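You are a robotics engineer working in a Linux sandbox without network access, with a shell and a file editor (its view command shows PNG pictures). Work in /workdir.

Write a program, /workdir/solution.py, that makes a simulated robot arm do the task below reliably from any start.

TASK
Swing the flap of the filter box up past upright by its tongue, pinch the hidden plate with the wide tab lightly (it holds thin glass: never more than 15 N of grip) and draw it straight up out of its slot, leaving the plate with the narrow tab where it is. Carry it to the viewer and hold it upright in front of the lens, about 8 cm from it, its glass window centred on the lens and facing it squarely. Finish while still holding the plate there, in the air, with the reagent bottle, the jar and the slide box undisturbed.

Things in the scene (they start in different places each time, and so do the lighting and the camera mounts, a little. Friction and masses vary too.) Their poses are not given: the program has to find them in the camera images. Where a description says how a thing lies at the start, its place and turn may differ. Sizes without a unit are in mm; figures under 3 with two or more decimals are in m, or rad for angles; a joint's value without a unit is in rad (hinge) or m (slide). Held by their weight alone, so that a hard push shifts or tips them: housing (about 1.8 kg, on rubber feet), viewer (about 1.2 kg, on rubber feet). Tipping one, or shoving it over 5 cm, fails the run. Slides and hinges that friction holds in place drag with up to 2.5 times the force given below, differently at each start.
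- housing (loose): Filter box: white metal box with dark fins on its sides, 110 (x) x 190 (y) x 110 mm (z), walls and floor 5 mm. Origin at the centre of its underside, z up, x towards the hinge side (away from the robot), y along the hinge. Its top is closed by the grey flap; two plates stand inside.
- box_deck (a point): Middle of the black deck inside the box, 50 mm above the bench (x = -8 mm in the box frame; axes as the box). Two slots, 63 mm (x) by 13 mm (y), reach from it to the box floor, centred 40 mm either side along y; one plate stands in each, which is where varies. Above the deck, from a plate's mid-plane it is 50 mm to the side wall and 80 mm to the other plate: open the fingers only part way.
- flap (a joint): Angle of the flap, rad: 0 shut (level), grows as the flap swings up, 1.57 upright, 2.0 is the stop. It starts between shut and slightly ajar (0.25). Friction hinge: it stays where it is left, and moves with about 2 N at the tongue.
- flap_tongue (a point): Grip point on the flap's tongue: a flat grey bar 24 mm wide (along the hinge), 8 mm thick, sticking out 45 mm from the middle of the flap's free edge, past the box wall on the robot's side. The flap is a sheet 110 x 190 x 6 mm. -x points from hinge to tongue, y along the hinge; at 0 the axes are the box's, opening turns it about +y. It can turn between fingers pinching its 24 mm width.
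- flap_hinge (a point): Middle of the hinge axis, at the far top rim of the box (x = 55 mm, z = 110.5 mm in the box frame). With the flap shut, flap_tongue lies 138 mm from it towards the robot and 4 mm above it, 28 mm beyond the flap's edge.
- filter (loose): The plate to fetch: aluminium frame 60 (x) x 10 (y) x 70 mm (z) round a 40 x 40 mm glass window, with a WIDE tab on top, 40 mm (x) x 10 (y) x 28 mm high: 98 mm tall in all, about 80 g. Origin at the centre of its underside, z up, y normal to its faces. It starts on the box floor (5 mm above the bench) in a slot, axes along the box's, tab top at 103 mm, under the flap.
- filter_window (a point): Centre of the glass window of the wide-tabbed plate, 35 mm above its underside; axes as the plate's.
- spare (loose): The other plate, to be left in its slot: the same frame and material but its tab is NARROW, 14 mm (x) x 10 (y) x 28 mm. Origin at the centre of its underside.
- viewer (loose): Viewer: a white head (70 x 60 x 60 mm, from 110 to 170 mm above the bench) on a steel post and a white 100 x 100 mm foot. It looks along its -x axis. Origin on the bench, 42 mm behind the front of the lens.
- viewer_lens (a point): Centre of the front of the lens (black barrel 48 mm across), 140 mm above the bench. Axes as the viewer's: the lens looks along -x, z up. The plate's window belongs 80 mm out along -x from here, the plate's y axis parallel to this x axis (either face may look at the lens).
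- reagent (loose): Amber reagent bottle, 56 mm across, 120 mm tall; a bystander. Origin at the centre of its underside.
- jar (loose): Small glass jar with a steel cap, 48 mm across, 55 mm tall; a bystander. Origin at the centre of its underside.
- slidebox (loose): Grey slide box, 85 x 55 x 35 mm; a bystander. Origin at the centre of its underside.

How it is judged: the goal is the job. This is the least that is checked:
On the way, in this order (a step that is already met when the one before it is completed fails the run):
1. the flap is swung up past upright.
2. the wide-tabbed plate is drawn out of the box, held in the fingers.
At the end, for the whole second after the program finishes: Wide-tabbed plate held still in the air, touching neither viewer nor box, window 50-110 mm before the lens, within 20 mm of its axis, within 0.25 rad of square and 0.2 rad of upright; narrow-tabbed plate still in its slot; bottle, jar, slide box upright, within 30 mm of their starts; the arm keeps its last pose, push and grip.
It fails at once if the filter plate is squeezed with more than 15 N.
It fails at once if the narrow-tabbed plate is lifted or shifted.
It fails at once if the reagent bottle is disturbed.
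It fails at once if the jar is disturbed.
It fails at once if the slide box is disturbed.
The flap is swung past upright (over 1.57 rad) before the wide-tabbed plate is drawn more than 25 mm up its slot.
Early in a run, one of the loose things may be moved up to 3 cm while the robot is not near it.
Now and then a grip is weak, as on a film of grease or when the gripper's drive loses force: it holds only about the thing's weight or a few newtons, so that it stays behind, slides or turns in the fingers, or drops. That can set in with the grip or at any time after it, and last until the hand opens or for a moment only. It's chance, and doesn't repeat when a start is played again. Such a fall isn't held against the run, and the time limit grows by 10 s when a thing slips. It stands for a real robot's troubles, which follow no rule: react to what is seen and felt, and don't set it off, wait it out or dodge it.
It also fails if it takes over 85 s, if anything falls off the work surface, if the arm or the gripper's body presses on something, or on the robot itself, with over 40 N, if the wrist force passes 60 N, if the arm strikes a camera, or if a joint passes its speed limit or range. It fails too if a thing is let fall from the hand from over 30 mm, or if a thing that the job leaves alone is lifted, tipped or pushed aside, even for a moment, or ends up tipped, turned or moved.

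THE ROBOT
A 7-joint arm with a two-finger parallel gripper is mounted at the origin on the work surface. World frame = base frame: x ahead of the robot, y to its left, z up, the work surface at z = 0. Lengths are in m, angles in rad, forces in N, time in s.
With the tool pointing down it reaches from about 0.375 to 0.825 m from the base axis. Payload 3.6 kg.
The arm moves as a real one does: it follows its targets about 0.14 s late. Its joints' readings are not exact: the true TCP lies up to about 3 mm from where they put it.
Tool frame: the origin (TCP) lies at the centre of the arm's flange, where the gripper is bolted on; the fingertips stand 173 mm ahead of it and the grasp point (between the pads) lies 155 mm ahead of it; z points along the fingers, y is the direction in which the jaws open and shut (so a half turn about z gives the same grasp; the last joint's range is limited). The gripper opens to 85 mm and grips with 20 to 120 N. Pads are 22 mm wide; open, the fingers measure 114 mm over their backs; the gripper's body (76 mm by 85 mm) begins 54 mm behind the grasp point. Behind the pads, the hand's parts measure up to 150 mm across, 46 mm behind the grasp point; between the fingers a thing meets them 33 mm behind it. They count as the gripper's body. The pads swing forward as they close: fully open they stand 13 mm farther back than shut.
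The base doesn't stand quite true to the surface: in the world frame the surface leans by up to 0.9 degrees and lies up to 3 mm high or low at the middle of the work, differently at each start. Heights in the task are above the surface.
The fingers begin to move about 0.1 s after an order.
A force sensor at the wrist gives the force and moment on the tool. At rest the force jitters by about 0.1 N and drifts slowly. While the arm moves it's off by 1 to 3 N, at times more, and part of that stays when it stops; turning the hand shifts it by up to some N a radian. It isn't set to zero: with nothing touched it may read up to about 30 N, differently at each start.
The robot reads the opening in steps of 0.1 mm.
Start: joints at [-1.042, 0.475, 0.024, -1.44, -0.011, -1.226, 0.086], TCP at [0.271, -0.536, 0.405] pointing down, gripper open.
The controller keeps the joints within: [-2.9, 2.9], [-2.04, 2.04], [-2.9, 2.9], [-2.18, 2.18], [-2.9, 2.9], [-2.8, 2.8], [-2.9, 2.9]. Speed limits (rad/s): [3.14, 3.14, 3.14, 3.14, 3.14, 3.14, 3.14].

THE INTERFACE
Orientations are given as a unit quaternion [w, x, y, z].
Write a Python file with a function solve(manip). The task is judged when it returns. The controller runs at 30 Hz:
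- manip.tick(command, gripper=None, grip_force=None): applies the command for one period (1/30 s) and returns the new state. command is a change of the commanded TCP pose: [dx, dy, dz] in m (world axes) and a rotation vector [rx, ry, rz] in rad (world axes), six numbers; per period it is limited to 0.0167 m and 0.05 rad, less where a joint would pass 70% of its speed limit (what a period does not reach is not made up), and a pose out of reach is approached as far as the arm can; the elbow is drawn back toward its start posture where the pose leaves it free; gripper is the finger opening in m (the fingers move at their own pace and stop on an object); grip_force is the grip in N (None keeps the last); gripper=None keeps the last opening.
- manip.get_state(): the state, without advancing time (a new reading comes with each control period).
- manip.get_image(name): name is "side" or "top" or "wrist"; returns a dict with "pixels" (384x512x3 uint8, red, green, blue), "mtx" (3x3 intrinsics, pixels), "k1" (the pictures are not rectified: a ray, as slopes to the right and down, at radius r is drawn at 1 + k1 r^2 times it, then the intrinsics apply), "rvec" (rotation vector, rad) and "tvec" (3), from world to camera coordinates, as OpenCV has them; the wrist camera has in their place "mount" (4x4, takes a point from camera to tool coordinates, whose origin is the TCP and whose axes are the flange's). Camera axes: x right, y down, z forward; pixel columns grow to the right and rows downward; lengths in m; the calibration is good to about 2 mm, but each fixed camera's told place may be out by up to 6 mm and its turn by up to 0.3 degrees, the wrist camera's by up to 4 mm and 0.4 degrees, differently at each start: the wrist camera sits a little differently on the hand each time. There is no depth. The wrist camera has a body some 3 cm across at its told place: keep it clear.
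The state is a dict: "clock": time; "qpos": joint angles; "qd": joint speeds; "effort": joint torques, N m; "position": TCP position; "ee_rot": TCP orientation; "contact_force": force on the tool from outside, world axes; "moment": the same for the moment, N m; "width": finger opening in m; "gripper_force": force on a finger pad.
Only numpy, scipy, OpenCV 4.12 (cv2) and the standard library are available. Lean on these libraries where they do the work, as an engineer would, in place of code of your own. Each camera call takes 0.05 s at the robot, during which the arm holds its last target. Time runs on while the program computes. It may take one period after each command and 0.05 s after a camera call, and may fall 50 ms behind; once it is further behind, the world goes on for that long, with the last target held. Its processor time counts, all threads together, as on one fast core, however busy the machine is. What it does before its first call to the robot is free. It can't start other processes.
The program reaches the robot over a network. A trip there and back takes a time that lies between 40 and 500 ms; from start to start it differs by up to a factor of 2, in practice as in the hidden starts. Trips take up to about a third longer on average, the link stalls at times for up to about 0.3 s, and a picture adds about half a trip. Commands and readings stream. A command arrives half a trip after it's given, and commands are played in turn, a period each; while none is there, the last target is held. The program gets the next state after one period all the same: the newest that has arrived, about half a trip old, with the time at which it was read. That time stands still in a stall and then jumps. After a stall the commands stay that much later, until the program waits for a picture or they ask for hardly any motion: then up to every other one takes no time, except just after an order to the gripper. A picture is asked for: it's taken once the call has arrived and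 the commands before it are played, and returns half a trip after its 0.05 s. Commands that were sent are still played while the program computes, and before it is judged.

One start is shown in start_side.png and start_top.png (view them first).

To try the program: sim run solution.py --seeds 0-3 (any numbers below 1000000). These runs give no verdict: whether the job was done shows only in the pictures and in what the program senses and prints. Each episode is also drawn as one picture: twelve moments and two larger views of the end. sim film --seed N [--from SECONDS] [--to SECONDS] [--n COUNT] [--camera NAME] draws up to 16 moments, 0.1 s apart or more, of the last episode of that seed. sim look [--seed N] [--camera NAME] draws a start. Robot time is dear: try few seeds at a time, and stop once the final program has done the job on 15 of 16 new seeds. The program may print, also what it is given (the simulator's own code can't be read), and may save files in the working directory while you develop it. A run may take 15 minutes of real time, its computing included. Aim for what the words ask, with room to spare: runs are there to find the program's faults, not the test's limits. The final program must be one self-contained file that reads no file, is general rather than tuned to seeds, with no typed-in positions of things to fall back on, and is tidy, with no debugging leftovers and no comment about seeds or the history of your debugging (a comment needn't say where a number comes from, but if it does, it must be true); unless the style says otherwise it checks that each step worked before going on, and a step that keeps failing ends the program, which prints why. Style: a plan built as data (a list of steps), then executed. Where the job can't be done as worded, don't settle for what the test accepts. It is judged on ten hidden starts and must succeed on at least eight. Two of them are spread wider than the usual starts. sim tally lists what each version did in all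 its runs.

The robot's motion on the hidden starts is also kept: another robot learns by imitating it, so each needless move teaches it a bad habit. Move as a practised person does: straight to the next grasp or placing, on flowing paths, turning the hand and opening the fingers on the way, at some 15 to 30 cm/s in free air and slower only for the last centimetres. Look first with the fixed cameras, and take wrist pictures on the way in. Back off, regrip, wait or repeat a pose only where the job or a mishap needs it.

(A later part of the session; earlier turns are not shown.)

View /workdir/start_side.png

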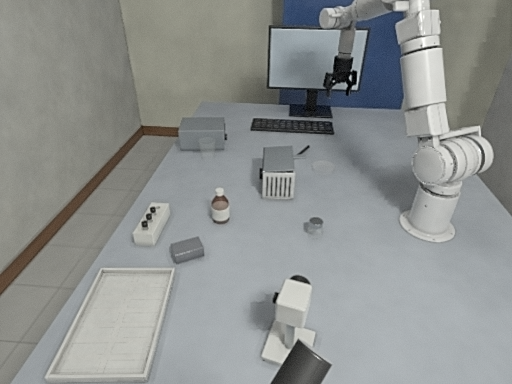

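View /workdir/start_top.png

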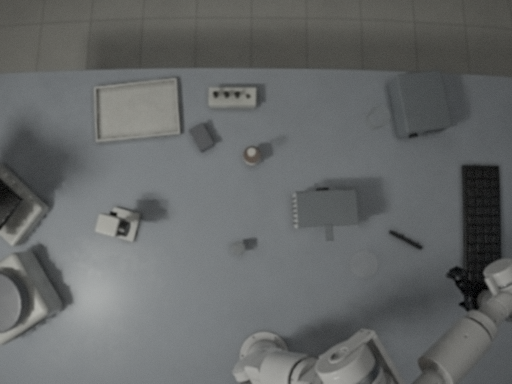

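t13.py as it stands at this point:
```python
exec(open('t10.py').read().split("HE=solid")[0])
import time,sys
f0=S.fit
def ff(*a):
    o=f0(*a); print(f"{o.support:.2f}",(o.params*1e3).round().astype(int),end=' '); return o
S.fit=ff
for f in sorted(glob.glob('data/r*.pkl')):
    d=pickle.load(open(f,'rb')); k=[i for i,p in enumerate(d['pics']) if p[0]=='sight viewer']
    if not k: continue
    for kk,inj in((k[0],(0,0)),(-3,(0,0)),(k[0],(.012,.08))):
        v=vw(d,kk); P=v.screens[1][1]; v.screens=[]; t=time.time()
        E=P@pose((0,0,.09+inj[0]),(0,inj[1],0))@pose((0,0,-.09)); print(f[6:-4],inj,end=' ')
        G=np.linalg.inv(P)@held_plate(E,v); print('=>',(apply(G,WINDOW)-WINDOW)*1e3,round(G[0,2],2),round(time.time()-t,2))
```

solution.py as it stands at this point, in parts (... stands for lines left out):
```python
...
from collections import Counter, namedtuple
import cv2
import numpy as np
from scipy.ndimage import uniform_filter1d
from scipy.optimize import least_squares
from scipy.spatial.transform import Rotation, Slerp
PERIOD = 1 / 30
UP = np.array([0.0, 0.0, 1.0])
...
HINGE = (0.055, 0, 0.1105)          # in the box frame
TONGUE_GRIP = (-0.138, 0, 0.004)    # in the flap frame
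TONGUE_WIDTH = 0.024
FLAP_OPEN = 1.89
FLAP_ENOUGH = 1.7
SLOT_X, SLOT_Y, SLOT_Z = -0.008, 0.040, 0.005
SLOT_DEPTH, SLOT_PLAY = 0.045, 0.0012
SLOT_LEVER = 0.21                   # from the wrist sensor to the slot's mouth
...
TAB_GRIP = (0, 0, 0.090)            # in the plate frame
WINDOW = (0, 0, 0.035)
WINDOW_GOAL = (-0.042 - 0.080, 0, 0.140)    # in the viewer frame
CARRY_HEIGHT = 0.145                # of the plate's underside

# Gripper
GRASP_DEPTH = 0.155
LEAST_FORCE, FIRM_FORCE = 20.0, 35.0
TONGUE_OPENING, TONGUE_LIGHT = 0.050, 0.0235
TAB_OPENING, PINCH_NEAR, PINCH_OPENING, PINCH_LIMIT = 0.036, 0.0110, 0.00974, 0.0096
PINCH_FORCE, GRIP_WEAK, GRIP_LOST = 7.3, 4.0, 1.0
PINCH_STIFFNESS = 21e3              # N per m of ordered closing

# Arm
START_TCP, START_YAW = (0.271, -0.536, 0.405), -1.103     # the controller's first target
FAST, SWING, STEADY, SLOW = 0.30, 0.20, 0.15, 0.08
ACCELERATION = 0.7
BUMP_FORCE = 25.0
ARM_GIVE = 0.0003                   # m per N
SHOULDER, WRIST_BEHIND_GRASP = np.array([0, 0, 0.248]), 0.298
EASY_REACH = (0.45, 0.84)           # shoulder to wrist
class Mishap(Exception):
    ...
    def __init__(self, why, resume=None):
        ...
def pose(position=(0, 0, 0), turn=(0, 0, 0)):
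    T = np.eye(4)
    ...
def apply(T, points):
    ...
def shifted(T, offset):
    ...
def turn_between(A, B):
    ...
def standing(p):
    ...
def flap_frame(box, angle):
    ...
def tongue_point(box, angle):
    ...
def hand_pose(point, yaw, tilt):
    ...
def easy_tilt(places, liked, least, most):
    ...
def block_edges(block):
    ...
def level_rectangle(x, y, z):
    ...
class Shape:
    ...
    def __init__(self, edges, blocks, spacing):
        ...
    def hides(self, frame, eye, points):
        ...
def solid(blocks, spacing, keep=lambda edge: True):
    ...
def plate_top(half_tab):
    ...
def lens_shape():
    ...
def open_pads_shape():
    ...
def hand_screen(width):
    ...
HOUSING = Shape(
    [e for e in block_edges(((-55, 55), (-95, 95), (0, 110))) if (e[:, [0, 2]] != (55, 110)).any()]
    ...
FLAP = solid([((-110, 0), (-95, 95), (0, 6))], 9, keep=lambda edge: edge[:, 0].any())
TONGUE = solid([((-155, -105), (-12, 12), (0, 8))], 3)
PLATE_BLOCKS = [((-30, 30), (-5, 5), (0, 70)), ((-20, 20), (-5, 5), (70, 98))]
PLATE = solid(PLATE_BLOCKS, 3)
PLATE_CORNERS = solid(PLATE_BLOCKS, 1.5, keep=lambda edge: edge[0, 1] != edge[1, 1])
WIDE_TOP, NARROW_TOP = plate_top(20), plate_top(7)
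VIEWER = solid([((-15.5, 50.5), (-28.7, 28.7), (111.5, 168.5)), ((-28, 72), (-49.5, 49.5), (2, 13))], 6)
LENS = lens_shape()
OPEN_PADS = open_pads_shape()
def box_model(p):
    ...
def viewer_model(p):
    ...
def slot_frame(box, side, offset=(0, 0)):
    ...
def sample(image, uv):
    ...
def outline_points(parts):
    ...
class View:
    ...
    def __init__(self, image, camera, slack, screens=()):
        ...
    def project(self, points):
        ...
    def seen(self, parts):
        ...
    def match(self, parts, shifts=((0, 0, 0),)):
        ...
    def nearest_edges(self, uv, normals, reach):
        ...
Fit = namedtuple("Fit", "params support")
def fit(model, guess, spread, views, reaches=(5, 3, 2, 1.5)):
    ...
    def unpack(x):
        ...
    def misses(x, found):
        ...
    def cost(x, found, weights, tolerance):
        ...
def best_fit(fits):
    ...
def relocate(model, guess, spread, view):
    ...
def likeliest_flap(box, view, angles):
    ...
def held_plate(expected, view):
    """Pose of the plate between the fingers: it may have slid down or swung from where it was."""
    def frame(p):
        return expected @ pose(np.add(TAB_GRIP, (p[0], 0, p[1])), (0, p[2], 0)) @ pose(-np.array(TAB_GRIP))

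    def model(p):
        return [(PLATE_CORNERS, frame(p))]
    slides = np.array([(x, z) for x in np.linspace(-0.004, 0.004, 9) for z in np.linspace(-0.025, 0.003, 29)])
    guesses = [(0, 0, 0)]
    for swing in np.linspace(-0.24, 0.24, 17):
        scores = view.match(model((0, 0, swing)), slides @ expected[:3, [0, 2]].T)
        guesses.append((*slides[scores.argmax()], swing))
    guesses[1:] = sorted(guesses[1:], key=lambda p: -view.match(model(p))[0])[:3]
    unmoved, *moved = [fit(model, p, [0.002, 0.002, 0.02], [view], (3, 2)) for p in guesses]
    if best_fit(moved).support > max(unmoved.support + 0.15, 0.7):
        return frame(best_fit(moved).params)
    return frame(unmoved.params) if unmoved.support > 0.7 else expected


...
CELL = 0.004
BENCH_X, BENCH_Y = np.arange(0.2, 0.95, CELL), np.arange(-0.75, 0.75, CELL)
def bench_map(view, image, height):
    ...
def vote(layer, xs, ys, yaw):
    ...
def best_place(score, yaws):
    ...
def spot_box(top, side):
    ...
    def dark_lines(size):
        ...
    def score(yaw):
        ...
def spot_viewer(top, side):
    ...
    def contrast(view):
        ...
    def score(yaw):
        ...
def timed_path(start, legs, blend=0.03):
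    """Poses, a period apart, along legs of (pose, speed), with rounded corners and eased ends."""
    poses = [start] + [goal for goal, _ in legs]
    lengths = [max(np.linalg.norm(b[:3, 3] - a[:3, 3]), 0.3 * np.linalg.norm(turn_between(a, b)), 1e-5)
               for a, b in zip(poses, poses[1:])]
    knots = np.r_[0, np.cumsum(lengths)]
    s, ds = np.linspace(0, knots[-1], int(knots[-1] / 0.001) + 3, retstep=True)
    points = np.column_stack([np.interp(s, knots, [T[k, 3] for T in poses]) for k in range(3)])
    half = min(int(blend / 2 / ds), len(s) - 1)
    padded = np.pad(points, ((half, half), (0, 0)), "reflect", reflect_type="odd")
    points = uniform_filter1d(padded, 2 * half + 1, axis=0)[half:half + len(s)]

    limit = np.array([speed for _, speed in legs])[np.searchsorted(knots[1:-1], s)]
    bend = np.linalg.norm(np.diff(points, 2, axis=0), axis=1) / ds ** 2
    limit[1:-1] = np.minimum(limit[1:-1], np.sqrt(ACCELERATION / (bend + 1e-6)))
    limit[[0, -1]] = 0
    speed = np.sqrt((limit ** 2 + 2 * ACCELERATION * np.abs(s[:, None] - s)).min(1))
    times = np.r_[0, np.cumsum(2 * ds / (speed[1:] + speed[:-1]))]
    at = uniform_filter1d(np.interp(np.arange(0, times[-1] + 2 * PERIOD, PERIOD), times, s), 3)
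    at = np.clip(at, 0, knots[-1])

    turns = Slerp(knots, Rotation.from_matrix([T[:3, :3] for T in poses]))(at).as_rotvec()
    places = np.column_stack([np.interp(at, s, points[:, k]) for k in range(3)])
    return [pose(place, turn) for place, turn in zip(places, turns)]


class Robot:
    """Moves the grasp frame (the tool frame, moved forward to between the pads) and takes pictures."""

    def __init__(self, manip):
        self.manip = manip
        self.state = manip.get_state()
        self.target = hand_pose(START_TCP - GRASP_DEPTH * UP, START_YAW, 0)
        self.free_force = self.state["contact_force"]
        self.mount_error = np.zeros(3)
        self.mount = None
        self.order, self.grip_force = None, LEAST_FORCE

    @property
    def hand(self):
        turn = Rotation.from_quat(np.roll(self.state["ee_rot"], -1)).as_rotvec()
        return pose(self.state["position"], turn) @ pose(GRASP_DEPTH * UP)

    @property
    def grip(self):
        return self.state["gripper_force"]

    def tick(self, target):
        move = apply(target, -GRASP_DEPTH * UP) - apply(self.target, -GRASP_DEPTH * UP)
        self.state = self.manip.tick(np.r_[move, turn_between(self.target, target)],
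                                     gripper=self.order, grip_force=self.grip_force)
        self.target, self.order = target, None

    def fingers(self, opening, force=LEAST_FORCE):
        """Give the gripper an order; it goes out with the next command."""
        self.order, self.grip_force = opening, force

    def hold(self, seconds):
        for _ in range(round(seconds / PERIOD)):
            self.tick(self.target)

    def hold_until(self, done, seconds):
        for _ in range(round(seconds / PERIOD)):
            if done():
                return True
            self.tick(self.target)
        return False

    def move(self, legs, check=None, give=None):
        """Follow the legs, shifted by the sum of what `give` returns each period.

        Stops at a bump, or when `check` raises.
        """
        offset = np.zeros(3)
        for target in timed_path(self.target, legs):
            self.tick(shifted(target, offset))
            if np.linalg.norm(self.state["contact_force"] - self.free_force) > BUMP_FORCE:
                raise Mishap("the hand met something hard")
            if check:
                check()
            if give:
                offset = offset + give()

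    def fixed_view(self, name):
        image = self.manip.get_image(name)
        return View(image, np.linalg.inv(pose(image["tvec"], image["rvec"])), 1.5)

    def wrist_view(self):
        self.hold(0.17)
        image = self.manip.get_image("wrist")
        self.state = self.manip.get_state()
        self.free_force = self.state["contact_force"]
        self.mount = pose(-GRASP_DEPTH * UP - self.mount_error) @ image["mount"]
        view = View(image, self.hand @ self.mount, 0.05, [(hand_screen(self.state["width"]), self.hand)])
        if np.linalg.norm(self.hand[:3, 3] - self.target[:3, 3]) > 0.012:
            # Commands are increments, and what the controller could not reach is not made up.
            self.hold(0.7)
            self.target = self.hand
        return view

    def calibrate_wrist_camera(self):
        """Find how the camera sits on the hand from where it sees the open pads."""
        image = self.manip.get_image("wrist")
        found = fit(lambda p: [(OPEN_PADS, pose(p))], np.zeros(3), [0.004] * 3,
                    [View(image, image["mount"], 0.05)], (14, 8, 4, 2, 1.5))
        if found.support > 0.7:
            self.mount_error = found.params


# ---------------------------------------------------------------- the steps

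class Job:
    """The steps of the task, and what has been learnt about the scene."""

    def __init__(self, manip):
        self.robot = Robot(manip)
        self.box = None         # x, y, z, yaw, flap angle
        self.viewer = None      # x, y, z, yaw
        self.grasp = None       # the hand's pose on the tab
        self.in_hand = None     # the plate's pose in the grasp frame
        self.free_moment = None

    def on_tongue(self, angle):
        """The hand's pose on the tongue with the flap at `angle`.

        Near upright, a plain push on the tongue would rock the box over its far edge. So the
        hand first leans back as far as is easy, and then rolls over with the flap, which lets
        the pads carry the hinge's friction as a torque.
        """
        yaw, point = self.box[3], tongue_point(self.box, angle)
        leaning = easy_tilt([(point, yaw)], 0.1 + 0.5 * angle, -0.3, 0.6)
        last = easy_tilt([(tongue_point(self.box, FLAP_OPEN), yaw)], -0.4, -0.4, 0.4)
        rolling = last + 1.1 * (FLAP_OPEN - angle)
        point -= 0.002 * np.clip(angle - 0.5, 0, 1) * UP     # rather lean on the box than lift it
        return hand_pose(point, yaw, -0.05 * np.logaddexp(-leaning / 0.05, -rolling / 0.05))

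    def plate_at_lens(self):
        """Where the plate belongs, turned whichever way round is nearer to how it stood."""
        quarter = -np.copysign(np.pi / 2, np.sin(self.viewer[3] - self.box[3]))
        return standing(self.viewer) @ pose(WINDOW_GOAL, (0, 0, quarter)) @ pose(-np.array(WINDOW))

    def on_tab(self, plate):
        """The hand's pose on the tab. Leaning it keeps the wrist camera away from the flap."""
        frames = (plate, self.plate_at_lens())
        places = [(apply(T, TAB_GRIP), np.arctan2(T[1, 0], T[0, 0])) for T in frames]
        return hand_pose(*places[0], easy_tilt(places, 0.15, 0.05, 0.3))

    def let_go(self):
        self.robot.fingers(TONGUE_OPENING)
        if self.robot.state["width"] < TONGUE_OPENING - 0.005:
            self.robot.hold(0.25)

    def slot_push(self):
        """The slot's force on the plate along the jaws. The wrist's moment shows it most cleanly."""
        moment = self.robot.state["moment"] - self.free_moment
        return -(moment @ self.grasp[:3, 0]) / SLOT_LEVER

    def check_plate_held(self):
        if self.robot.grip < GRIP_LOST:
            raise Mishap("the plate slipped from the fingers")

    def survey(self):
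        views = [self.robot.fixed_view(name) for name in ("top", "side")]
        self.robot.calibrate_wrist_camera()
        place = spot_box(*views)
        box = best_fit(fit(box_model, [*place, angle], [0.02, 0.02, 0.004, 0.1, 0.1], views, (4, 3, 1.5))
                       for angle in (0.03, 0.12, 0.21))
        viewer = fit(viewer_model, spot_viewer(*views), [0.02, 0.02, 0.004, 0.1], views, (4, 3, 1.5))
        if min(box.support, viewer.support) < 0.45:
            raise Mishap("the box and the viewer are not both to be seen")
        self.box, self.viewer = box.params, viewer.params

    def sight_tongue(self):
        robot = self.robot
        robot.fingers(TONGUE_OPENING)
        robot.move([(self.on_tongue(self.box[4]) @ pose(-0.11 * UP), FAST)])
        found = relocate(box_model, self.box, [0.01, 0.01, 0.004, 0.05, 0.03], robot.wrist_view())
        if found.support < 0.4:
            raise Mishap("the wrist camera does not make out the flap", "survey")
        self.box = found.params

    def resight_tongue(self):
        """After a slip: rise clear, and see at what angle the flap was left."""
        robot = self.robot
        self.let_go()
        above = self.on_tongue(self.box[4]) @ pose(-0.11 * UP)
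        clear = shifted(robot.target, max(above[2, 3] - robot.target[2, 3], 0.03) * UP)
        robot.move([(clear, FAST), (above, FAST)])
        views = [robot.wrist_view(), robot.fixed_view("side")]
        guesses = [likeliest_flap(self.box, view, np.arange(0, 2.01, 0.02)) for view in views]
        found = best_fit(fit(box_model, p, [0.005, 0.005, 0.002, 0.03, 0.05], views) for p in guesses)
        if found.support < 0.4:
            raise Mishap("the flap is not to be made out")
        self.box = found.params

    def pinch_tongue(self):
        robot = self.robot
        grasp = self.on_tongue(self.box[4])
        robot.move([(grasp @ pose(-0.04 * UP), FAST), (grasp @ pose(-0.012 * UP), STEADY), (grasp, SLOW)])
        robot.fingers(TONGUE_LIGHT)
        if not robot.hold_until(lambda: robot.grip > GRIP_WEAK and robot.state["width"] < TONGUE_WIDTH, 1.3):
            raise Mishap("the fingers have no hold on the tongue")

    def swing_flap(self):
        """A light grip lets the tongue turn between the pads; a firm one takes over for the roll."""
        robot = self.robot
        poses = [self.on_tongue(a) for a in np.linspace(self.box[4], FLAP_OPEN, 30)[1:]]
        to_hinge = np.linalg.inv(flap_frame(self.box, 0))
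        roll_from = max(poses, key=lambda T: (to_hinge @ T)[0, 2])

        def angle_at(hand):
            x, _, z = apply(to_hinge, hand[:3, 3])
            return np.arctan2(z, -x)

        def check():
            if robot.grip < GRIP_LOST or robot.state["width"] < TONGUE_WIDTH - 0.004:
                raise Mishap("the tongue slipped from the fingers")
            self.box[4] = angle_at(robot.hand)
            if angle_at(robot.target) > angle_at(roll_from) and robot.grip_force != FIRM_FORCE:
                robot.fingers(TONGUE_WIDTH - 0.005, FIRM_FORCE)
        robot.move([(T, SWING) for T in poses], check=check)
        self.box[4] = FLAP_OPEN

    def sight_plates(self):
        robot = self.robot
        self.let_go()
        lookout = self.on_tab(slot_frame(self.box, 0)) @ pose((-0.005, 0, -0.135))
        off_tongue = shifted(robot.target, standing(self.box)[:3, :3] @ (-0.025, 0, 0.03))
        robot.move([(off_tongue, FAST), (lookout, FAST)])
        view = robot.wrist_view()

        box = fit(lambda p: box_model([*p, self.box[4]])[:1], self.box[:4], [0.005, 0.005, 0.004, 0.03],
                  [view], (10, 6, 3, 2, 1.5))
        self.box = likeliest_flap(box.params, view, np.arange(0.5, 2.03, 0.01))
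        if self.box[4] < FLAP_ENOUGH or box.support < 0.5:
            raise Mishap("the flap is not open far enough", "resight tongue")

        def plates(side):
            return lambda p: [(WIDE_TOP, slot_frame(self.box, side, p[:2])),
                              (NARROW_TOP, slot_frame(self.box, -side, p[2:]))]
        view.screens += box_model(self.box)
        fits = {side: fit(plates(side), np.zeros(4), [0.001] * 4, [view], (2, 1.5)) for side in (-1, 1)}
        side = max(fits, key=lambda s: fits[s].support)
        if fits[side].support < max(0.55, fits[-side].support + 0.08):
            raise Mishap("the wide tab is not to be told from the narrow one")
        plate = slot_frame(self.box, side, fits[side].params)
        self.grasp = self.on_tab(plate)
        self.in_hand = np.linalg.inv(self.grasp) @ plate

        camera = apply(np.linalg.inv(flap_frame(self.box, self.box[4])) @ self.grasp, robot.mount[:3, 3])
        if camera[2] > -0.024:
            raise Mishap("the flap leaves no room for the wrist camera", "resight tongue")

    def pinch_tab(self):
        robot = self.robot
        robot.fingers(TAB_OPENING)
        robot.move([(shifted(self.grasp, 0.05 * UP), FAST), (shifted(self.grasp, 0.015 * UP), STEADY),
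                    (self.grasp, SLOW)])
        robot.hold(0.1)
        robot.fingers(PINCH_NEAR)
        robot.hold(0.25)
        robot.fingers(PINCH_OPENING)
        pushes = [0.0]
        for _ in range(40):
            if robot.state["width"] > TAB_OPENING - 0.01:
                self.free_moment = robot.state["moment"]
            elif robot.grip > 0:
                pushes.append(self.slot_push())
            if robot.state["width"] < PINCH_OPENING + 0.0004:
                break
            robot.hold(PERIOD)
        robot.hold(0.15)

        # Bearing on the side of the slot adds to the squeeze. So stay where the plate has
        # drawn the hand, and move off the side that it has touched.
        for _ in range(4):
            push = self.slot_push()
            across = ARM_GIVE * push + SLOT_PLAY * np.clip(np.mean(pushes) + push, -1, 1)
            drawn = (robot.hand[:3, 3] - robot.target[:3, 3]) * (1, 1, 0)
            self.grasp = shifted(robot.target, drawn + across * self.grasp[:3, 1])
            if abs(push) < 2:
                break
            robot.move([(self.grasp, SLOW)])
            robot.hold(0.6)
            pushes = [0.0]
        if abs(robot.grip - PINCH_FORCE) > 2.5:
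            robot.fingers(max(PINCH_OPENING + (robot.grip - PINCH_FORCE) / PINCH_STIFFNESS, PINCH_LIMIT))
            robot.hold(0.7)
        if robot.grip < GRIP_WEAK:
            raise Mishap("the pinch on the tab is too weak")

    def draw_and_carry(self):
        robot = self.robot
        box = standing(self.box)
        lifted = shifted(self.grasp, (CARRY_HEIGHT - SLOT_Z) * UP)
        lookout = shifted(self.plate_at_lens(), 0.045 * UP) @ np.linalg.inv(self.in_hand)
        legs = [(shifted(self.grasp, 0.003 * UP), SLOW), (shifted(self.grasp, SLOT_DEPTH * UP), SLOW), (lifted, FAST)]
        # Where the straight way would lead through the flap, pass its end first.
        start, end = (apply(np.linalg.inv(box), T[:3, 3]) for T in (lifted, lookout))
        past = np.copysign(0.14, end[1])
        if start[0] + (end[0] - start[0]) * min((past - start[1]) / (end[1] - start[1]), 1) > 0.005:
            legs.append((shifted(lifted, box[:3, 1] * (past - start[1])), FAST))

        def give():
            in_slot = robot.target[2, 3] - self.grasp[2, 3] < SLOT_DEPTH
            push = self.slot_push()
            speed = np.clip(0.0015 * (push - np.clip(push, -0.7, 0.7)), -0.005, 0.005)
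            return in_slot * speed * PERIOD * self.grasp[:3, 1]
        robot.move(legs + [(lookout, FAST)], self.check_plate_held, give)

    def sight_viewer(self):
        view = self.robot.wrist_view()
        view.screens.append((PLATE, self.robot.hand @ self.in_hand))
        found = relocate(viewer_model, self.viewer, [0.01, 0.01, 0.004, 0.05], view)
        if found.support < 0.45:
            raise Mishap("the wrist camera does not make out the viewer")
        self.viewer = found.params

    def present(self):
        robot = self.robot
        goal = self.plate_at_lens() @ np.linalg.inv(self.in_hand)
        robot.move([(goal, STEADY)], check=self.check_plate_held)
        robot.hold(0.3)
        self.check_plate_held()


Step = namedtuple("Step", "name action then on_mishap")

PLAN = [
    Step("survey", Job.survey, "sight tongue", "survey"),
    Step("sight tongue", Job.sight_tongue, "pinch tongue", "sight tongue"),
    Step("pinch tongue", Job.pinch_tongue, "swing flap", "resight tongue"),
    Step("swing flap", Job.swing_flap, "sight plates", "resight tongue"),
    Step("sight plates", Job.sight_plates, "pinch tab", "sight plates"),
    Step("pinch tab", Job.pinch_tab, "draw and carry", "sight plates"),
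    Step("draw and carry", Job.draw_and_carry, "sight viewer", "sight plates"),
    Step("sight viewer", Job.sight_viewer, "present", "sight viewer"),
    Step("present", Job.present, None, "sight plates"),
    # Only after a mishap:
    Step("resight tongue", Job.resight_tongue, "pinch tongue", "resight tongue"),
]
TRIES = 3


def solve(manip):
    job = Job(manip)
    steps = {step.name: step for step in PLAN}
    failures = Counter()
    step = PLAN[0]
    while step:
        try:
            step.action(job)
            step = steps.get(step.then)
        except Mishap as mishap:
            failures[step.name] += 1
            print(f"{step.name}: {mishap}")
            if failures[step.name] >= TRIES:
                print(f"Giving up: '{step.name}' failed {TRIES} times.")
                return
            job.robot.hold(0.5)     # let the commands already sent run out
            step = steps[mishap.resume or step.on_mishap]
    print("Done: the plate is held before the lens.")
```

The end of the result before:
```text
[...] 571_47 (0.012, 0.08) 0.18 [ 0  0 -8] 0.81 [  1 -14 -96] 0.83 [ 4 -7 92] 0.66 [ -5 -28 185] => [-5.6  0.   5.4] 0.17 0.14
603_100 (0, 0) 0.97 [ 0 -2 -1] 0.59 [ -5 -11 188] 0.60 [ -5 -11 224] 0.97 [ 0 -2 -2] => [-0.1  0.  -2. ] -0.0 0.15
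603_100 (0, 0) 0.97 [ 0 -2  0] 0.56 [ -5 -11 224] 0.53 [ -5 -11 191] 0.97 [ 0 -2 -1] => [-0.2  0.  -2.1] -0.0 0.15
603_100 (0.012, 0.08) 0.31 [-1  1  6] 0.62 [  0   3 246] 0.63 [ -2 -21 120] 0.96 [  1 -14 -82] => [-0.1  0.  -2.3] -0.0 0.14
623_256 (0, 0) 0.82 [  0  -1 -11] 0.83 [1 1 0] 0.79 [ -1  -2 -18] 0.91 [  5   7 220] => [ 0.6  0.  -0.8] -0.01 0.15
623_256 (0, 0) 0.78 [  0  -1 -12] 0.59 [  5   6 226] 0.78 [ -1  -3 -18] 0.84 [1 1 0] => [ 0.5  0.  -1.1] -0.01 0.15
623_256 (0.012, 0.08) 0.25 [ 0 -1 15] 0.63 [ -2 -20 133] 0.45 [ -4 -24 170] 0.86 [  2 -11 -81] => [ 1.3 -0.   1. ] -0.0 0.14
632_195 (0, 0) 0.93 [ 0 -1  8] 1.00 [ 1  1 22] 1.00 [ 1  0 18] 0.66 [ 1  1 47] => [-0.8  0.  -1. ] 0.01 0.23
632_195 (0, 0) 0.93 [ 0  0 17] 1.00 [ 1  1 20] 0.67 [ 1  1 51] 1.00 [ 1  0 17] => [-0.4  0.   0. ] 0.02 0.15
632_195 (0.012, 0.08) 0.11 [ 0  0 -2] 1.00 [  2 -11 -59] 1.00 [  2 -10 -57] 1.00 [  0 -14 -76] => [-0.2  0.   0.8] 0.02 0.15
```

```bash
cd /workdir; python3 - <<'E'
s=open('solution.py').read()
def rep(a,b):
    global s
    assert s.count(a)==1,a
    s=s.replace(a,b)
def between(a,b,new):
    global s
    i=s.index(a); j=s.index(b,i); s=s[:i]+new+s[j:]
between('    """Pose of the plate between the fingers',"\n\n# ----",'''    """Pose of the plate between the fingers, or None. It hangs, so it may slide but swings little."""
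    def frame(p):
        return expected @ pose(np.add(TAB_GRIP, (p[0], 0, p[1])), (0, p[2], 0)) @ pose(-np.array(TAB_GRIP))

    def model(p):
        return [(PLATE_CORNERS, frame(p))]

    def merit(found):
        return found.support - 5 * abs(found.params[1]) - abs(found.params[2])
    slides = np.array([(x, z) for x in np.linspace(-0.005, 0.005, 11) for z in np.linspace(-0.025, 0.003, 29)])
    guesses = []
    for swing in np.linspace(-0.1, 0.1, 9):
        scores = view.match(model((0, 0, swing)), slides @ expected[:3, [0, 2]].T)
        guesses.append((-scores.max(), *slides[scores.argmax()], swing))
    starts = [(0, 0, 0)] + [guess[1:] for guess in sorted(guesses)[:2]]
    found = max((fit(model, p, [0.002, 0.002, 0.02], [view], (3, 2)) for p in starts), key=merit)
    return frame(found.params) if found.support > 0.65 else None
''')
rep("TAB_OPENING, PINCH_NEAR, PINCH_OPENING, PINCH_LIMIT = 0.036, 0.0110, 0.00974, 0.0096\nPINCH_FORCE, GRIP_WEAK, GRIP_LOST = 7.3, 4.0, 1.0\nPINCH_STIFFNESS = 21e3              # N per m of ordered closing\n",
"TAB_OPENING, PINCH_NEAR = 0.036, 0.011\nPINCH_OPENING = 0.00974             # about 7 N on the 10 mm tab\nGRIP_LOST, GRIP_WEAK, GRIP_HARD = 1.0, 4.0, 11.0\n")
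between("    def let_go","    def slot_push","""    def let_go(self, opening):
        self.robot.fingers(opening)
        if self.robot.state["width"] < opening - 0.005:
            self.robot.hold(0.25)

""")
between("    def check_plate_held","    def survey",'''    def check_plate_held(self):
        """A weak grip may still hold, so the plate counts as lost only once the gap has closed."""
        if self.robot.grip < GRIP_LOST and self.robot.state["width"] < PINCH_OPENING + 1e-4:
            raise Mishap("the plate is not between the fingers", "back out")

    def look_at_viewer(self):
        """Update the viewer's place and the plate's place in the hand from one wrist picture."""
        robot = self.robot
        view = robot.wrist_view()
        self.check_plate_held()
        hand, hand_screens, view.screens = view.hand, view.screens, []
        plate = held_plate(hand @ self.in_hand, view)
        if plate is not None:
            self.in_hand = np.linalg.inv(hand) @ plate
        view.screens = hand_screens + [(PLATE, hand @ self.in_hand)]
        return view

''')
rep("hand, hand_screens, view.screens = view.hand, view.screens, []","hand, hand_screens, view.screens = view.screens[0][1], view.screens, []")
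between("    def look_at_viewer","    def survey",'''    def look_with_plate(self):
        """Take a wrist picture, and note from it how the plate now sits in the fingers."""
        robot = self.robot
        view = robot.wrist_view()
        self.check_plate_held()
        fingers, view.screens = view.screens, []
        plate = held_plate(robot.hand @ self.in_hand, view)
        if plate is not None:
            self.in_hand = np.linalg.inv(robot.hand) @ plate
        view.screens = fingers + [(PLATE, robot.hand @ self.in_hand)]
        return view

''')
rep("        self.let_go()\n        above","        self.let_go(TONGUE_OPENING)\n        above")
between("        robot.move([(T, SWING)","        view = robot.wrist_view()\n\n        box =",'''
        def give():
            """Yield to any pull that is not along the arc, so that the box stays put."""
            push = robot.state["contact_force"] - robot.free_force
            along = flap_frame(self.box, self.box[4])[:3, 2]
            push = push - (push @ along) * along
            return np.clip(0.0005 * (push - np.clip(push, -2, 2)), -0.006, 0.006) * PERIOD
        robot.move([(T, SWING) for T in poses], check, give)
        self.box[4] = FLAP_OPEN

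    def leave_tongue(self):
        self.let_go(TONGUE_OPENING)
        off_tongue = shifted(self.robot.target, standing(self.box)[:3, :3] @ (-0.025, 0, 0.03))
        self.robot.move([(off_tongue, FAST), (self.over_slots(), FAST)])

    def back_out(self):
        """With nothing in the fingers: rise clear and return to look into the box."""
        robot = self.robot
        self.let_go(TAB_OPENING)
        lookout = self.over_slots()
        far = np.linalg.norm((robot.target - lookout)[:2, 3]) > 0.07
        rise = max(lookout[2, 3] + (0.08 if far else -0.06) - robot.target[2, 3], 0)
        legs = [(shifted(robot.target, rise * UP), FAST)] + far * [(shifted(lookout, 0.08 * UP), FAST)]
        robot.move(legs + [(lookout, FAST)])

    def sight_plates(self):
        robot = self.robot
''')
rep("    def let_go(self, opening):",'''    def over_slots(self):
        return self.on_tab(slot_frame(self.box, 0)) @ pose((-0.005, 0, -0.135))

    def let_go(self, opening):''')
rep('''    def pinch_tab(self):
        robot = self.robot
''','''    def reach_tab(self):
        robot = self.robot
''')
rep('''        robot.hold(0.1)
        robot.fingers(PINCH_NEAR)''','''        robot.hold(0.1)

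    def ease_off(self):
        self.let_go(TAB_OPENING)
        self.robot.hold(0.5)

    def pinch_tab(self):
        robot = self.robot
        self.free_moment = robot.state["moment"]
        robot.fingers(PINCH_NEAR)''')
between("        if abs(robot.grip - PINCH_FORCE)","    def draw_and_carry",'''        self.check_plate_held()
        if not GRIP_WEAK < robot.grip < GRIP_HARD:
            raise Mishap(f"the pinch on the tab is {robot.grip:.1f} N")

''')
between("    def sight_viewer","Step = namedtuple",'''    def sight_viewer(self):
        found = relocate(viewer_model, self.viewer, [0.01, 0.01, 0.001, 0.05], self.look_with_plate())
        if found.support < 0.45:
            raise Mishap("the wrist camera does not make out the viewer")
        self.viewer = found.params

    def present(self):
        self.robot.move([(self.plate_at_lens() @ np.linalg.inv(self.in_hand), STEADY)], self.check_plate_held)

    def confirm(self):
        self.look_with_plate()
        plate, goal = self.robot.hand @ self.in_hand, self.plate_at_lens()
        miss = np.linalg.norm(apply(plate, WINDOW) - apply(goal, WINDOW))
        turn = np.linalg.norm(turn_between(plate, goal))
        if miss > 0.007 or turn > 0.08:
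            raise Mishap(f"the window is {miss * 1000:.0f} mm and {turn:.2f} rad off its place")
        print(f"The window is {miss * 1000:.1f} mm and {turn:.2f} rad off its place; "
              f"the grip is {self.robot.grip:.1f} N.")


''')
between("PLAN = [","TRIES",'''PLAN = [
    Step("survey", Job.survey, "sight tongue", "survey"),
    Step("sight tongue", Job.sight_tongue, "pinch tongue", "survey"),
    Step("pinch tongue", Job.pinch_tongue, "swing flap", "resight tongue"),
    Step("swing flap", Job.swing_flap, "leave tongue", "resight tongue"),
    Step("leave tongue", Job.leave_tongue, "sight plates", "resight tongue"),
    Step("sight plates", Job.sight_plates, "reach tab", "sight plates"),
    Step("reach tab", Job.reach_tab, "pinch tab", "back out"),
    Step("pinch tab", Job.pinch_tab, "draw and carry", "ease off"),
    Step("draw and carry", Job.draw_and_carry, "sight viewer", None),
    Step("sight viewer", Job.sight_viewer, "present", "sight viewer"),
    Step("present", Job.present, "confirm", "sight viewer"),
    Step("confirm", Job.confirm, None, "present"),
    # Only after a mishap:
    Step("resight tongue", Job.resight_tongue, "pinch tongue", "resight tongue"),
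    Step("ease off", Job.ease_off, "pinch tab", None),
    Step("back out", Job.back_out, "sight plates", None),
]
''')
rep('''raise Mishap("the wrist camera does not make out the flap", "survey")''','''raise Mishap("the wrist camera does not make out the flap")''')
between("            if failures[step.name] >= TRIES","    print(\"Done",'''            resume = mishap.resume or step.on_mishap
            if resume is None or failures[step.name] >= TRIES:
                print(f"Giving up at '{step.name}' after {failures[step.name]} failure(s).")
                return
            job.robot.hold(0.5)     # let the commands already sent run out
            step = steps[resume]
''')
open('solution.py','w').write(s)
E
sed -i 's/G=np.linalg.inv(P)@held_plate(E,v)/G=held_plate(E,v); G=np.linalg.inv(P)@(G if G is not None else P*np.nan)/; s/^S.fit=ff//' t13.py; python3 t13.py | paste - - -; sim run dev.py --seeds 11-16 | grep -v -e survey -e drawn -e 'reach tab' -e present
```

```text
453_314 (0, 0) => [ 0.1 -0.   0.3] -0.01 0.13	453_314 (0, 0) => [ 0.1 -0.   0.3] -0.01 0.12	453_314 (0.012, 0.08) => [-1.8  0.  -1.5] 0.0 0.11
499_222 (0, 0) => [-1.5 -0.  -1.5] -0.05 0.13	499_222 (0, 0) => [-1.2 -0.  -1.5] -0.05 0.11	499_222 (0.012, 0.08) => [-1.4  0.  -1.4] -0.05 0.1
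503_138 (0, 0) => [ 0.6 -0.  -1.6] -0.0 0.11	503_138 (0, 0) => [ 0.6  0.  -1.5] -0.0 0.09	503_138 (0.012, 0.08) => [ 1.1 -0.   0.3] 0.01 0.08
511_118 (0, 0) => [ 0.1  0.  -1.9] -0.01 0.07	511_118 (0, 0) => [ 0.1  0.  -1.6] -0.01 0.08	511_118 (0.012, 0.08) => [ 0.  -0.  -2.5] -0.01 0.08
534_182 (0, 0) => [ 1.1  0.  -0.8] -0.0 0.08	534_182 (0, 0) => [ 1.1  0.  -0.7] -0.0 0.08	534_182 (0.012, 0.08) => [ 1.1 -0.  -0.5] 0.0 0.08
542_128 (0, 0) => [-0.9 -0.  -1.3] -0.0 0.11	542_128 (0, 0) => [-1.  -0.  -1.1] -0.0 0.11	542_128 (0.012, 0.08) => [-1.   0.  -1.4] -0.0 0.13
563_38 (0, 0) => [ 0.2 -0.  -1.6] -0.0 0.15	563_38 (0, 0) => [-0.2 -0.  -2.2] -0.0 0.08	563_38 (0.012, 0.08) => [ 0.2 -0.  -2.3] -0.01 0.08
571_47 (0, 0) => [ 0.3 -0.  -1.5] -0.01 0.11	571_47 (0, 0) => [ 0.2  0.  -1.3] -0.01 0.1	571_47 (0.012, 0.08) => [-5.5  0.   6.3] 0.18 0.1
603_100 (0, 0) => [-0.1  0.  -2. ] -0.0 0.09	603_100 (0, 0) => [-0.2  0.  -2.1] -0.0 0.09	603_100 (0.012, 0.08) => [ 0.4 -0.   0.3] 0.01 0.09
623_256 (0, 0) => [1.3 0.  1.1] 0.0 0.09	623_256 (0, 0) => [1.  0.  0.5] 0.0 0.09	623_256 (0.012, 0.08) => [ 1.2 -0.   1. ] 0.0 0.09
632_195 (0, 0) => [-0.2  0.   0.8] 0.02 0.11	632_195 (0, 0) => [-0.2  0.   0.7] 0.02 0.11	632_195 (0.012, 0.08) => [-0.3  0.   0.7] 0.02 0.11
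seed 11: ran (17.86 s, 0.54 s of it while the program computed)
  peaks (forces smoothed over 0.04 s; joint_speed as a share of its limit): {'wrist_N': 10.16, 'joint_speed': 0.51}
  printed:
    [sight tongue] t=3.1 dF=[ 1.8 -2.2  1.7] grip end 0.0 max 0.0 w=50.0 cmd=50.00 sup [0.98, 0.97] [ 0.5738 -0.2881 -0.0072 -0.3243  0.0554] 
    [pinch tongue] t=4.6 dF=[-2.6  5.   1.6] grip end 10.1 max 10.1 w=23.8 cmd=23.50 sup []  
    [swing flap] t=6.9 dF=[-7.4  9.3 10.7] grip end 35.1 max 35.6 w=23.5 cmd=19.00 sup []  
    [leave tongue] t=8.4 dF=[ 3.8 -3.9 -8.6] grip end 0.0 max 35.6 w=50.0 cmd=50.00 sup []  
    [sight plates] t=8.8 dF=[ 0.9  0.4 -0.4] grip end 0.0 max 0.0 w=50.0 cmd=50.00 sup [0.97, 0.7, 0.97] [ 0.5752 -0.2889 -0.0027 -0.3242  1.85  ] 
    [pinch tab] t=10.9 dF=[-0.8 -0.9  2. ] grip end 7.0 max 7.0 w=9.9 cmd=9.74 sup []  
    [draw and carry] t=14.0 dF=[-2.1  6.6 -4. ] grip end 6.8 max 7.3 w=9.9 cmd=9.74 sup []  
    [sight viewer] t=14.5 dF=[-0.8 -1.  -0.8] grip end 6.8 max 6.8 w=9.9 cmd=9.74 sup [0.97, 0.95, 0.99, 0.66, 0.64]  [ 0.3931  0.2858 -0.0032  1.5926]
    The window is 0.9 mm and 0.00 rad off its place; the grip is 6.8 N.
    [confirm] t=15.7 dF=[-0.3  1.4 -1.1] grip end 6.8 max 6.8 w=9.9 cmd=9.74 sup [0.98, 0.97, 0.61]  
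    Done: the plate is held before the lens.
    tag 571_289
seed 12: ran (18.21 s, 0.57 s of it while the program computed)
  peaks (forces smoothed over 0.04 s; joint_speed as a share of its limit): {'wrist_N': 9.45, 'joint_speed': 0.52}
  printed:
    [sight tongue] t=3.6 dF=[ 2.8 -3.8 -1.8] grip end 0.0 max 0.0 w=50.0 cmd=50.00 sup [0.9, 0.86] [ 0.5498 -0.1137  0.0002 -0.2252  0.0393] 
    [pinch tongue] t=5.2 dF=[-0.8  1.6  1.3] grip end 11.6 max 11.6 w=23.8 cmd=23.50 sup []  
    [swing flap] t=7.7 dF=[ -7.   -2.4 -10.9] grip end 36.1 max 36.6 w=23.4 cmd=19.00 sup []  
    [leave tongue] t=9.3 dF=[4.2 1.4 3.3] grip end 0.0 max 36.4 w=50.0 cmd=50.00 sup []  
    [sight plates] t=9.7 dF=[-1.  -1.8  0.5] grip end 0.0 max 0.0 w=50.0 cmd=50.00 sup [0.98, 0.98, 0.77] [ 0.5482 -0.1142  0.0011 -0.2242  1.9   ] 
    [pinch tab] t=11.7 dF=[-0.7 -1.3  2.7] grip end 7.0 max 7.0 w=9.9 cmd=9.74 sup []  
    [draw and carry] t=14.4 dF=[ 2.   1.8 -4.2] grip end 6.8 max 7.4 w=9.9 cmd=9.74 sup []  
    [sight viewer] t=14.9 dF=[-0.6  0.4  1.5] grip end 6.8 max 6.8 w=9.9 cmd=9.74 sup [0.93, 0.93, 0.97, 0.68, 0.68]  [ 0.4118  0.2765 -0.0024  1.8928]
    The window is 0.3 mm and 0.00 rad off its place; the grip is 6.8 N.
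    [confirm] t=16.1 dF=[-0.6 -0.5 -0.9] grip end 6.8 max 6.8 w=9.9 cmd=9.74 sup [0.9, 0.9, 0.83]  
    Done: the plate is held before the lens.
    tag 551_110
seed 13: ran (19.02 s, 0.57 s of it while the program computed)
  peaks (forces smoothed over 0.04 s; joint_speed as a share of its limit): {'wrist_N': 8.83, 'joint_speed': 0.53}
  printed:
    [sight tongue] t=3.5 dF=[ 1.7 -2.5  2. ] grip end 0.0 max 0.0 w=50.0 cmd=50.00 sup [0.85, 0.84] [ 0.5599 -0.1959 -0.0036 -0.1565  0.086 ] 
    [pinch tongue] t=5.1 dF=[-1.6  1.9  1.6] grip end 12.6 max 12.6 w=23.8 cmd=23.50 sup []  
    [swing flap] t=7.6 dF=[ -8.4   3.  -11.6] grip end 35.9 max 36.7 w=23.4 cmd=19.00 sup []  
    [leave tongue] t=9.1 dF=[4.7 1.5 4.5] grip end 0.0 max 36.4 w=50.0 cmd=50.00 sup []  
    [sight plates] t=9.7 dF=[-1.3  1.8 -1.5] grip end 0.0 max 0.0 w=50.0 cmd=50.00 sup [1.0, 0.99, 0.73] [ 0.5601 -0.1957 -0.0024 -0.1584  1.88  ] 
    [pinch tab] t=11.9 dF=[ 0.6 -0.7  1.9] grip end 7.0 max 7.0 w=9.9 cmd=9.74 sup []  
    [draw and carry] t=14.7 dF=[-3.6 -5.5 -4.1] grip end 6.9 max 7.4 w=9.9 cmd=9.74 sup []  
    [sight viewer] t=15.4 dF=[-0.7  0.6  1.1] grip end 6.9 max 6.9 w=9.9 cmd=9.74 sup [0.66, 0.78, 0.75, 0.69, 0.69]  [ 0.5003  0.183  -0.0004  1.2747]
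    The window is 2.0 mm and 0.01 rad off its place; the grip is 6.9 N.
    [confirm] t=16.7 dF=[-0.7 -0.6 -0.3] grip end 6.9 max 6.9 w=9.9 cmd=9.74 sup [0.76, 0.78, 0.68]  
    Done: the plate is held before the lens.
    tag 563_195
seed 14: ran (21.17 s, 0.56 s of it while the program computed)
  peaks (forces smoothed over 0.04 s; joint_speed as a share of its limit): {'wrist_N': 11.78, 'joint_speed': 0.4}
  printed:
    [sight tongue] t=3.8 dF=[2.  2.2 1.4] grip end 0.0 max 0.0 w=50.0 cmd=50.00 sup [0.84, 0.8] [ 0.4784 -0.2607  0.0018  0.2554  0.1252] 
    [pinch tongue] t=5.5 dF=[ 2.5 -5.1 -1.2] grip end 12.7 max 12.7 w=23.8 cmd=23.50 sup []  
    [swing flap] t=7.9 dF=[ -9.8   5.9 -14.3] grip end 37.0 max 37.1 w=23.5 cmd=19.00 sup []  
    [leave tongue] t=9.5 dF=[ 4.  -2.3 -2.2] grip end 0.0 max 36.9 w=50.0 cmd=50.00 sup []  
    [sight plates] t=10.1 dF=[-3.6 -1.3 -1.2] grip end 0.0 max 0.0 w=50.0 cmd=50.00 sup [0.98, 0.66, 0.96] [ 0.4804 -0.259   0.0001  0.2724  1.87  ] 
    [pinch tab] t=13.1 dF=[ 4.  -4.7  4.5] grip end 7.7 max 10.7 w=9.9 cmd=9.74 sup []  
    [draw and carry] t=16.6 dF=[ 1.8  3.  -5.3] grip end 6.7 max 7.6 w=9.9 cmd=9.74 sup []  
    [sight viewer] t=17.2 dF=[-1.1 -1.8  1. ] grip end 6.7 max 6.7 w=9.9 cmd=9.74 sup [0.51, 0.83, 0.94, 0.77, 0.79]  [ 0.4121  0.4291 -0.0068  1.6778]
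    The window is 3.5 mm and 0.01 rad off its place; the grip is 6.7 N.
    [confirm] t=18.6 dF=[ 0.9  0.6 -0.7] grip end 6.7 max 6.7 w=9.9 cmd=9.74 sup [0.88, 0.83, 0.89]  
    Done: the plate is held before the lens.
    tag 479_259
seed 15: ran (28.39 s, 0.92 s of it while the program computed)
  peaks (forces smoothed over 0.04 s; joint_speed as a share of its limit): {'wrist_N': 16.77, 'joint_speed': 0.7}
  printed:
    [sight tongue] t=4.0 dF=[-2.5 -2.9 -1.5] grip end 0.0 max 0.0 w=50.0 cmd=50.00 sup [0.72, 0.64] [ 0.6448 -0.1661 -0.0002 -0.304   0.0684] 
    [pinch tongue] t=5.8 dF=[2.  3.2 2.1] grip end 10.8 max 10.8 w=23.8 cmd=23.50 sup []  
    [swing flap] t=8.0 dF=[  4.5  -5.  -19.3] grip end 50.0 max 50.0 w=21.5 cmd=19.00 sup []  
    [leave tongue] t=9.4 dF=[ 2.5 -0.9 16.6] grip end 0.0 max 54.1 w=50.0 cmd=50.00 sup []  
    [sight plates] t=10.2 dF=[-0.7 -1.7  0.9] grip end 0.0 max 0.0 w=50.0 cmd=50.00 sup [0.43] [ 0.6468 -0.161  -0.0063 -0.2955  1.41  ] 
    sight plates: the flap is not open far enough
    [resight tongue] t=12.8 dF=[-2.3 -1.   1.5] grip end 0.0 max 0.0 w=50.0 cmd=50.00 sup [0.37, 0.55] [ 0.6478 -0.162  -0.0072 -0.3239  1.9935] 
    [pinch tongue] t=15.4 dF=[3.1 5.6 5.2] grip end 14.6 max 14.6 w=23.9 cmd=23.50 sup []  
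    [swing flap] t=16.0 dF=[-1.4 -7.6  2. ] grip end 34.3 max 34.8 w=23.5 cmd=19.00 sup []  
    [leave tongue] t=17.4 dF=[ -4.4   2.7 -11.6] grip end 0.0 max 35.2 w=50.0 cmd=50.00 sup []  
    [sight plates] t=18.0 dF=[ 0.8 -0.9 -0.9] grip end 0.0 max 0.0 w=50.0 cmd=50.00 sup [0.35] [ 0.6479 -0.1614 -0.0066 -0.3285  1.39  ] 
    sight plates: the flap is not open far enough
    [resight tongue] t=20.6 dF=[ 1.7 -0.9 -1.6] grip end 0.0 max 0.0 w=50.0 cmd=50.00 sup [0.42, 0.57] [ 0.6495 -0.1614 -0.0063 -0.3426  1.9525] 
    [pinch tongue] t=23.2 dF=[ 3.2 -3.3  1.7] grip end 14.6 max 14.6 w=23.9 cmd=23.50 sup []  
    [swing flap] t=23.6 dF=[2.3 4.1 1.5] grip end 34.4 max 34.4 w=23.5 cmd=19.00 sup []  
    [leave tongue] t=25.1 dF=[-2.9 -1.4 -9.3] grip end 0.0 max 34.8 w=50.0 cmd=50.00 sup []  
    [sight plates] t=25.7 dF=[0.6 1.9 0.7] grip end 0.0 max 0.0 w=50.0 cmd=50.00 sup [0.43] [ 0.6492 -0.1623 -0.0062 -0.2998  1.39  ] 
    sight plates: the flap is not open far enough
    Giving up at 'sight plates' after 3 failure(s).
    tag 637_156
seed 16: ran (17.84 s, 0.57 s of it while the program computed)
  peaks (forces smoothed over 0.04 s; joint_speed as a share of its limit): {'wrist_N': 13.01, 'joint_speed': 0.53}
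  printed:
    [sight tongue] t=3.4 dF=[ 3.6  3.4 -1.3] grip end 0.0 max 0.0 w=50.0 cmd=50.00 sup [0.77, 0.85] [ 0.5734 -0.1268  0.0043 -0.1166  0.0963] 
    [pinch tongue] t=4.9 dF=[-1.1 -0.8  2.4] grip end 8.2 max 8.2 w=23.9 cmd=23.50 sup []  
    [swing flap] t=7.3 dF=[ -6.2   2.  -14.3] grip end 36.5 max 36.6 w=23.4 cmd=19.00 sup []  
    [leave tongue] t=8.8 dF=[ 4.9 -3.3  3.9] grip end 0.0 max 36.8 w=50.0 cmd=50.00 sup []  
    [sight plates] t=9.3 dF=[-1.   0.6  0.4] grip end 0.0 max 0.0 w=50.0 cmd=50.00 sup [1.0, 1.0, 0.7] [ 0.5713 -0.1271  0.0023 -0.1112  1.97  ] 
    [pinch tab] t=11.3 dF=[-1.   3.   2.1] grip end 6.9 max 8.0 w=9.9 cmd=9.74 sup []  
    [draw and carry] t=14.2 dF=[-2.3 -1.6 -2.9] grip end 6.9 max 7.2 w=9.9 cmd=9.74 sup []  
    [sight viewer] t=14.6 dF=[-0.9 -0.4 -0.7] grip end 6.9 max 6.9 w=9.9 cmd=9.74 sup [0.84, 0.89, 0.84, 0.82, 0.78]  [ 0.5703  0.3242 -0.0042  1.2974]
    The window is 1.9 mm and 0.00 rad off its place; the grip is 6.9 N.
    [confirm] t=15.8 dF=[ 0.3 -0.3 -1. ] grip end 6.8 max 6.9 w=9.9 cmd=9.74 sup [0.91, 0.91, 0.91]  
    Done: the plate is held before the lens.
    tag 574_129
6 run
```

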